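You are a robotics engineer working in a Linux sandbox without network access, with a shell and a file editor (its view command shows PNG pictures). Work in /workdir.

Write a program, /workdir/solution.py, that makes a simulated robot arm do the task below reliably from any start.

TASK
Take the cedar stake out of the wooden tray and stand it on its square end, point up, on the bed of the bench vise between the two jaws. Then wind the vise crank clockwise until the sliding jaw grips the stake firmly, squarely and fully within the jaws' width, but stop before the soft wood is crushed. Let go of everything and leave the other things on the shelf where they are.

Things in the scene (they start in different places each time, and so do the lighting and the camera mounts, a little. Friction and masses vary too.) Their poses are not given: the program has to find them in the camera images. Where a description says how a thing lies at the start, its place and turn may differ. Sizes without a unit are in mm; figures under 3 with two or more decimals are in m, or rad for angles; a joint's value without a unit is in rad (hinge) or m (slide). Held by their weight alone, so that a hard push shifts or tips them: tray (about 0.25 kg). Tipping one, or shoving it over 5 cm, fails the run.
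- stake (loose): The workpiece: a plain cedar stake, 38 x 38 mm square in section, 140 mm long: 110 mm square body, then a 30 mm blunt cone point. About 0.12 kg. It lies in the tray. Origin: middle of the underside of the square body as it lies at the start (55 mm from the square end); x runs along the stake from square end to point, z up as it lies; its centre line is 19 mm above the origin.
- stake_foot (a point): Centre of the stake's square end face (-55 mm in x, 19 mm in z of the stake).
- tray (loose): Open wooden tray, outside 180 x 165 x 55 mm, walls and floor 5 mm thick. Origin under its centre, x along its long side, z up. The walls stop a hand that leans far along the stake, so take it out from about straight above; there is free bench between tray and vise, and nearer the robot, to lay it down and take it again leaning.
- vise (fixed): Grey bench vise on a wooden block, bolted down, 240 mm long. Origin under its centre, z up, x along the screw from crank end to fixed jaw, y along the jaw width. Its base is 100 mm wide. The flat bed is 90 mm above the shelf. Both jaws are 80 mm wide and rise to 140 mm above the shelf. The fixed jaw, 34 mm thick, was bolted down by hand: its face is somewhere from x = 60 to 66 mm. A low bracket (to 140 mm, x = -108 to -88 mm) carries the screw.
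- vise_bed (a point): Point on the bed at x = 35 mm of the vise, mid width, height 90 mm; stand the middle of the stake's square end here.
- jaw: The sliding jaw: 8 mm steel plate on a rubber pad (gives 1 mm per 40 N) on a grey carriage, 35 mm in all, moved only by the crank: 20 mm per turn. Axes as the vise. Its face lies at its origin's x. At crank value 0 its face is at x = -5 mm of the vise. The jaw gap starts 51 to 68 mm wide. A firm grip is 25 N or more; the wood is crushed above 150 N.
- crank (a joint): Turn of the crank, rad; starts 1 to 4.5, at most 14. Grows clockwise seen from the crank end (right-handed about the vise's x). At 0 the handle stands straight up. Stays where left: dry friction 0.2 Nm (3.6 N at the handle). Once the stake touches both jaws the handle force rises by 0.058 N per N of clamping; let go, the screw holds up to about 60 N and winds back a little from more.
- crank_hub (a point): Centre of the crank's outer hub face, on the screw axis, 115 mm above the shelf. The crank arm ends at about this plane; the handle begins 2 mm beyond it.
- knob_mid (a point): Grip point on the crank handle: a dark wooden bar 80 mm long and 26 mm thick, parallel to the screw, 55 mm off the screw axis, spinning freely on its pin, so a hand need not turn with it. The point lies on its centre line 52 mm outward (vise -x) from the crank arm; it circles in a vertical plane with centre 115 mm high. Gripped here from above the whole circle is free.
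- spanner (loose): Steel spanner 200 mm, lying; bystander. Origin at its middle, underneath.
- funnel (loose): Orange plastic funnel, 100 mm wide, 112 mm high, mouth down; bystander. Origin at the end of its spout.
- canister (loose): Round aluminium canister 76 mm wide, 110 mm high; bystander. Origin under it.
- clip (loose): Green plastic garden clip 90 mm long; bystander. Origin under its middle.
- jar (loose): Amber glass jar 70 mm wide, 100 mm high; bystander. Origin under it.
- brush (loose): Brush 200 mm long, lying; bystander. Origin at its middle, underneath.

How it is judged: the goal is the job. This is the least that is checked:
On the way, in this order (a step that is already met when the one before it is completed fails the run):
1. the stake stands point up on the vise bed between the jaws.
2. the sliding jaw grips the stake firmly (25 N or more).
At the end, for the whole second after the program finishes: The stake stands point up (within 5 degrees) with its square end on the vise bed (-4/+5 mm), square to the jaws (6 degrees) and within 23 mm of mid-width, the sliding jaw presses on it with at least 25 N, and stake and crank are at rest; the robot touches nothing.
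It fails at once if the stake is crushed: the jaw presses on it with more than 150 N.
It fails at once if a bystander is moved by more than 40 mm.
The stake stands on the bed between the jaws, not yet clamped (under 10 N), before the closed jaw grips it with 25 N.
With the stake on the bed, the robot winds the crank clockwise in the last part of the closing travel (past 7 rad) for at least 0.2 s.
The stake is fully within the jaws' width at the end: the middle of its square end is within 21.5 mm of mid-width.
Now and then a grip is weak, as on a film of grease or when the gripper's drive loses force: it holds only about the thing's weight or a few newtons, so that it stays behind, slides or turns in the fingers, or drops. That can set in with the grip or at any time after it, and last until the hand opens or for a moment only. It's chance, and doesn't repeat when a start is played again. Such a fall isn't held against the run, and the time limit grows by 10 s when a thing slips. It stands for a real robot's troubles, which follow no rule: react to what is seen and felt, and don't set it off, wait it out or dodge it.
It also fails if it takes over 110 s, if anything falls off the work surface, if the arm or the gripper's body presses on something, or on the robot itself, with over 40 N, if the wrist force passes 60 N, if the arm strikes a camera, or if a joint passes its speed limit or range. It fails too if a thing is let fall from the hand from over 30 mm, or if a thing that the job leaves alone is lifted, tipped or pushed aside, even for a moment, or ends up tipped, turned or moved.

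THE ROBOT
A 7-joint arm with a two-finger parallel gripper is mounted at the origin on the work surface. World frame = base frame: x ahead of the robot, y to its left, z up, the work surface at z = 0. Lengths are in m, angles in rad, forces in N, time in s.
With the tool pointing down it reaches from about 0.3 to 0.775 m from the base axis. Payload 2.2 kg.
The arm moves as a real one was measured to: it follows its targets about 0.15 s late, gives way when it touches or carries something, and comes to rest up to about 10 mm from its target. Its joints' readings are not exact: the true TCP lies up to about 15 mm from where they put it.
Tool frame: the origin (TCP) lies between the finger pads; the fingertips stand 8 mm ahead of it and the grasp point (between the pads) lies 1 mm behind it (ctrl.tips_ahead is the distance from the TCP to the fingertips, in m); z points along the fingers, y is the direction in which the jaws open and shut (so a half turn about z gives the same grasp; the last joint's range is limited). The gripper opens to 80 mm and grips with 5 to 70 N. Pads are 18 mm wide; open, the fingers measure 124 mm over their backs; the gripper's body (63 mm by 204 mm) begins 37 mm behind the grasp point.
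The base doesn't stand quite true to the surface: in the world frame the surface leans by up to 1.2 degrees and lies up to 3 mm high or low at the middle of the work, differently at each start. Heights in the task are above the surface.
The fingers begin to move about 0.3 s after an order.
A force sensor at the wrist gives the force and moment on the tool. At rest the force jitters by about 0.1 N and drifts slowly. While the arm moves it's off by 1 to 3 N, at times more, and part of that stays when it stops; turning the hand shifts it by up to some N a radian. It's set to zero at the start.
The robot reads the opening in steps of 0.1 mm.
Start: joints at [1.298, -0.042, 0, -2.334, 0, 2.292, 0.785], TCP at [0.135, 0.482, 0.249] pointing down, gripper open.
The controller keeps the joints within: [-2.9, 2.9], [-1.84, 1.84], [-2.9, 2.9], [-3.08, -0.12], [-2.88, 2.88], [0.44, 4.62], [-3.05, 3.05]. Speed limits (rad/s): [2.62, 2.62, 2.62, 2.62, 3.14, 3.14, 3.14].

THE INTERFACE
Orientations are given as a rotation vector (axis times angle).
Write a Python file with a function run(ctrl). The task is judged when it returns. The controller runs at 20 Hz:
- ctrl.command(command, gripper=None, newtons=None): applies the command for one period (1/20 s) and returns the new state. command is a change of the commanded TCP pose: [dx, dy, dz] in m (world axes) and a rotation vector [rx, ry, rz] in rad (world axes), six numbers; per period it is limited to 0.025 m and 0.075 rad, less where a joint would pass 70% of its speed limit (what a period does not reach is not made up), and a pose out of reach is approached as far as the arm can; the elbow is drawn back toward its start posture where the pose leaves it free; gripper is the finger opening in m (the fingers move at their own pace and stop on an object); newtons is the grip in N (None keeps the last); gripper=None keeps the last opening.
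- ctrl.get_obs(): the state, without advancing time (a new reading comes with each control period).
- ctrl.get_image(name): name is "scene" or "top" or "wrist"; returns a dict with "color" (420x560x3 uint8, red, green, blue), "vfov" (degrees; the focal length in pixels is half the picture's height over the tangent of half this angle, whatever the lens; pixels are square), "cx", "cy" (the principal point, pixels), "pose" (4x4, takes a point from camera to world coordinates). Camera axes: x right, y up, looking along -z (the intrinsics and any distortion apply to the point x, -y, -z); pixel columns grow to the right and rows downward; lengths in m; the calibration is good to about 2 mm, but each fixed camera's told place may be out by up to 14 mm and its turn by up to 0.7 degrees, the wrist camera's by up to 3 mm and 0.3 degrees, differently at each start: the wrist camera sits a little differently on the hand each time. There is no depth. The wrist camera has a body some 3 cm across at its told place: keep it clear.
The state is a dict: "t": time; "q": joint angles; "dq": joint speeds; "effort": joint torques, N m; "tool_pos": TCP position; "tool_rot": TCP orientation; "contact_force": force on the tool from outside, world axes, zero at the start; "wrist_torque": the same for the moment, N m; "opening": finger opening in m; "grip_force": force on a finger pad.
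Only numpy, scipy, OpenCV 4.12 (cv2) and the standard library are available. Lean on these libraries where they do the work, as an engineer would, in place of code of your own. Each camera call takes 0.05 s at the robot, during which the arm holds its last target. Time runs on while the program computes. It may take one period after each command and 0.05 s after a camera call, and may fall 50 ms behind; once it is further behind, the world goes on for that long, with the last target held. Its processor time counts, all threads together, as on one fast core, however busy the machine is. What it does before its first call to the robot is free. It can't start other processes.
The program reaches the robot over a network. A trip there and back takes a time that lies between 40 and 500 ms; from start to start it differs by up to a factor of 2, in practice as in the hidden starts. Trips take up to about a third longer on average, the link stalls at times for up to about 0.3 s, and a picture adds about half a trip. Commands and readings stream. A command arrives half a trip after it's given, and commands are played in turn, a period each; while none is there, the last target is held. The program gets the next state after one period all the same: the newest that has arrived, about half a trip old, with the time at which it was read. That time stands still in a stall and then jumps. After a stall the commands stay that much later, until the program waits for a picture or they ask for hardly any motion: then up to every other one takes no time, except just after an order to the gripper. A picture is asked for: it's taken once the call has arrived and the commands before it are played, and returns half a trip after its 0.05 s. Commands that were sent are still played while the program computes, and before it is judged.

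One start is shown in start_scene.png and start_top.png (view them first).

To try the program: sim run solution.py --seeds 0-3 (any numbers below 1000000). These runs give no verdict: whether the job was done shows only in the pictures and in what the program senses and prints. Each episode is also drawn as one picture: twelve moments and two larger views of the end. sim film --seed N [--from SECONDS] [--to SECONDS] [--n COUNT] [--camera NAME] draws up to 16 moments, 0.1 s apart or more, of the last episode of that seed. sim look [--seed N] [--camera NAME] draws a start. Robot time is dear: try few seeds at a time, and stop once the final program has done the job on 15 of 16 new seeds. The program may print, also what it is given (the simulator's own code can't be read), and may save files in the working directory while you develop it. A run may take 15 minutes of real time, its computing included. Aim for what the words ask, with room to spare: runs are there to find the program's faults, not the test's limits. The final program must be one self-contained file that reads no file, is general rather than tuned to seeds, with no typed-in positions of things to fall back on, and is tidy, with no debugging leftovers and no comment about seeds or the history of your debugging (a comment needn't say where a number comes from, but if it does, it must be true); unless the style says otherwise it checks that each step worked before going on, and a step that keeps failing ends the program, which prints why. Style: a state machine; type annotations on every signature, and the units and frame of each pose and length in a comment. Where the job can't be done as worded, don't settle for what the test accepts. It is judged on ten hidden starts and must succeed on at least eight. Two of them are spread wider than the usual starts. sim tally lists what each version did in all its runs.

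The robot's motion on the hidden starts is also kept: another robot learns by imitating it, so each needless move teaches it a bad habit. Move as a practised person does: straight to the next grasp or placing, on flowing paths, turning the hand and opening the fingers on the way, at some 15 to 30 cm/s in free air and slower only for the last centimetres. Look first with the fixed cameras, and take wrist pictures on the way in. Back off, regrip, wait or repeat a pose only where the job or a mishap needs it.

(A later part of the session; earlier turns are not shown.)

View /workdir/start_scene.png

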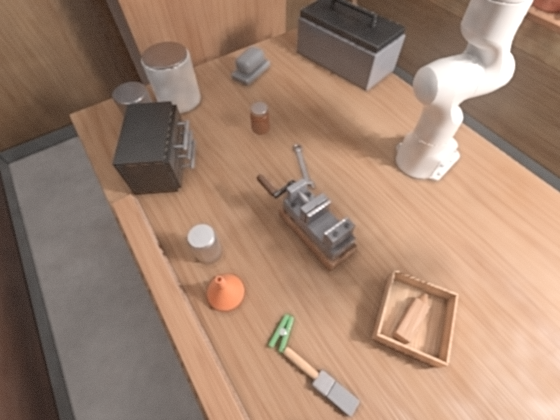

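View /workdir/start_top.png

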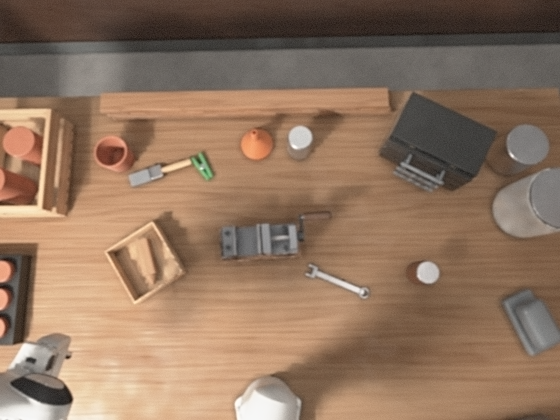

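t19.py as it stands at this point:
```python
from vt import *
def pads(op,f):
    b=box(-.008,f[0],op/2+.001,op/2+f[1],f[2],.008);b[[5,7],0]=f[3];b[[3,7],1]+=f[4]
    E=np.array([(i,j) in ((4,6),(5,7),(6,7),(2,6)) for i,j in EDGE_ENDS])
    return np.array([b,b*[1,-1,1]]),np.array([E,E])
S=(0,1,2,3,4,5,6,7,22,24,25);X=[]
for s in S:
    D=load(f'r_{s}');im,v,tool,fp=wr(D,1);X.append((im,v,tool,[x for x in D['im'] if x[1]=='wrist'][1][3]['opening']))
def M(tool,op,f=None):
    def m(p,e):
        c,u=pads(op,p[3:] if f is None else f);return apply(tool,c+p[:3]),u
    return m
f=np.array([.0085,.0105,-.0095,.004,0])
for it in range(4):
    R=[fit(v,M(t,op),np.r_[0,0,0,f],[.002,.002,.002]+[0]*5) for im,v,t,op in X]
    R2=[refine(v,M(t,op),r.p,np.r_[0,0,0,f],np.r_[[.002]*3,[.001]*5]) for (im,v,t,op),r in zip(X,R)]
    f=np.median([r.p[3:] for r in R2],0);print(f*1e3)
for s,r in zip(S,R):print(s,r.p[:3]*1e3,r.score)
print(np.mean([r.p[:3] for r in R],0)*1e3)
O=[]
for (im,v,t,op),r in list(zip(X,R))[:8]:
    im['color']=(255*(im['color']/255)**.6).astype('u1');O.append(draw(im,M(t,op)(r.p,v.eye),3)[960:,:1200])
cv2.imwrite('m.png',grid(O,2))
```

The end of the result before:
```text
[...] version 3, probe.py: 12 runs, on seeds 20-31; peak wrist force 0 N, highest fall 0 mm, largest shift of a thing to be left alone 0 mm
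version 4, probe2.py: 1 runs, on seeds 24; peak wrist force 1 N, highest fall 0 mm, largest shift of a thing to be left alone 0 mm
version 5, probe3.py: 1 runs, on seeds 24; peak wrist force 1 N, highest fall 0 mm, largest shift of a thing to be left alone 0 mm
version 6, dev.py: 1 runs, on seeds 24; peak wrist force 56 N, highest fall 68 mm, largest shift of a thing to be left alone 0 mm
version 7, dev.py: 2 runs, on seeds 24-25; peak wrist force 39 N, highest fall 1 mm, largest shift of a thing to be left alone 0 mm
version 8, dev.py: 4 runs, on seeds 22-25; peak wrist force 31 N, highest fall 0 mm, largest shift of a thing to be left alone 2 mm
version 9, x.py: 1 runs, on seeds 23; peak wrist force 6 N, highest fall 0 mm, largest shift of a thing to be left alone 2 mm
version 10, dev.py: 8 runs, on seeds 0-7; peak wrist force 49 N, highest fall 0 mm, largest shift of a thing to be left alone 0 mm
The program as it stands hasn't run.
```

```bash
cd /workdir && python3 t19.py && cat t18.py | head -60; cat rn.py
```

View /workdir/m.png

```text
[ 8.3464 10.037  -9.4937  4.4185  0.6415]
[ 8.0131  9.9369 -9.5115  4.8951  0.7857]
[ 7.9187  9.7008 -9.1839  5.139   1.0632]
[ 7.7487  9.6257 -8.7577  5.4469  0.9737]
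0 [-1.434   1.7102  0.3972] 0.37092018127441406
1 [-0.0982 -1.8077 -0.248 ] 0.4190310537815094
2 [-2.3062  0.6873  2.0539] 0.39520063996315
3 [0.7046 0.6588 0.0247] 0.32246410846710205
4 [0.2519 0.6549 3.9762] 0.30287739634513855
5 [2.975  0.9131 1.7836] 0.3759428858757019
6 [ 1.1361  1.368  -1.6109] 0.30848661065101624
7 [ 0.8414 -0.6523  0.0747] 0.3938984274864197
22 [-0.4286  0.5986  1.4846] 0.29972824454307556
24 [ 2.2603 -1.7835  2.8593] 0.3749220371246338
25 [-1.1307 -1.4316  0.7732] 0.3956184387207031
[0.252  0.0833 1.0517]
from vt import *
from scipy.optimize import least_squares
D=load('e_24');K=(3,6,7,8,9,10,11,5);obs=[]
mount=moved(np.eye(4), np.array([0.0777, 0.0208, -0.0842, 2.0241, 2.0231, 0.3703]))
for k in K:
    n,im=D['im'][k];v=View(im)
    p=fit(v,vise_parts,np.array([.603,-.148,0.004,1.58,0,-.01,4.28,.060]),[.005,.005,.005,.02,.01,.01,0,0]).p
    e=Edges(v,vise_parts(p,v.eye),10);J=e.jacobian(vise_parts,p,np.r_[[.001]*6,0,0])[:,:6]/.001;Hs=J.T@J/len(J)*20
    obs.append((D['log'][n-1][1]['q'],v.pose@np.linalg.inv(mount),p[:6],np.linalg.cholesky(Hs).T))
def pred(x,q,tool,V):
    T,J=kinematics(q);true=moved(tool,J@x[:7])@moved(np.eye(4),x[7:13]);return params_of(tool@np.linalg.inv(true)@pose_of(V),1.5)
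for sj in (1e-6,.005,.01,.02):
  def res(x): return np.r_[np.concatenate([W@(pred(x,q,t,x[13:])-p) for q,t,p,W in obs]),x[:7]/sj,x[7:10]/.002,x[10:13]/.004]
  r=least_squares(res,np.r_[np.zeros(13),obs[0][2]]);print(sj,r.cost,r.x*1e3)
for q,t,p,W in obs: print((pred(r.x,q,t,r.x[13:])-p)*1e3)
x=r.x
for s in (22,24,25):
    D=load(f'r_{s}');W=[a for a in D['im'] if a[1]=='wrist'];V=dg(D,'vise')[0][1][0][:6]
    qs=[W[2][3]['q']];n=[i for i,l in enumerate(D['log']) if l[1]['t']>W[2][3]['t']+1.7][0];qs.append(D['log'][n][1]['q'])
    if len(W)>3: qs.append(W[3][3]['q'])
    P=[pred(x,q,kinematics(q)[0],V) for q in qs];print(s,'pred place-look',(P[1]-P[0])*1e3,qs[0],qs[1])
    if len(W)>3: print('  insp-look pred',(P[2]-P[0])*1e3,'seen',(dg(D,'inspect')[0][0][0][:6]-V)*1e3)
D=load('r_24');L=D['log'];a=np.mean([np.r_[l[1]['contact_force'],l[1]['wrist_torque']] for l in L[-9:-4]],0)
for l in L[-8:]:print(np.r_[l[1]['contact_force'],l[1]['wrist_torque']])
import sys,re,os,glob
s=None
for l in sys.stdin:
    print(l,end='')
    m=re.match(r'seed (\d+)',l)
    if m: s=m.group(1)
    m=re.search(r'KEY (\S+)',l)
    if m:
        for f in glob.glob(f'data/?{m.group(1)}.pkl'): os.rename(f,f'data/{os.path.basename(f)[0]}_{s}.pkl')
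```

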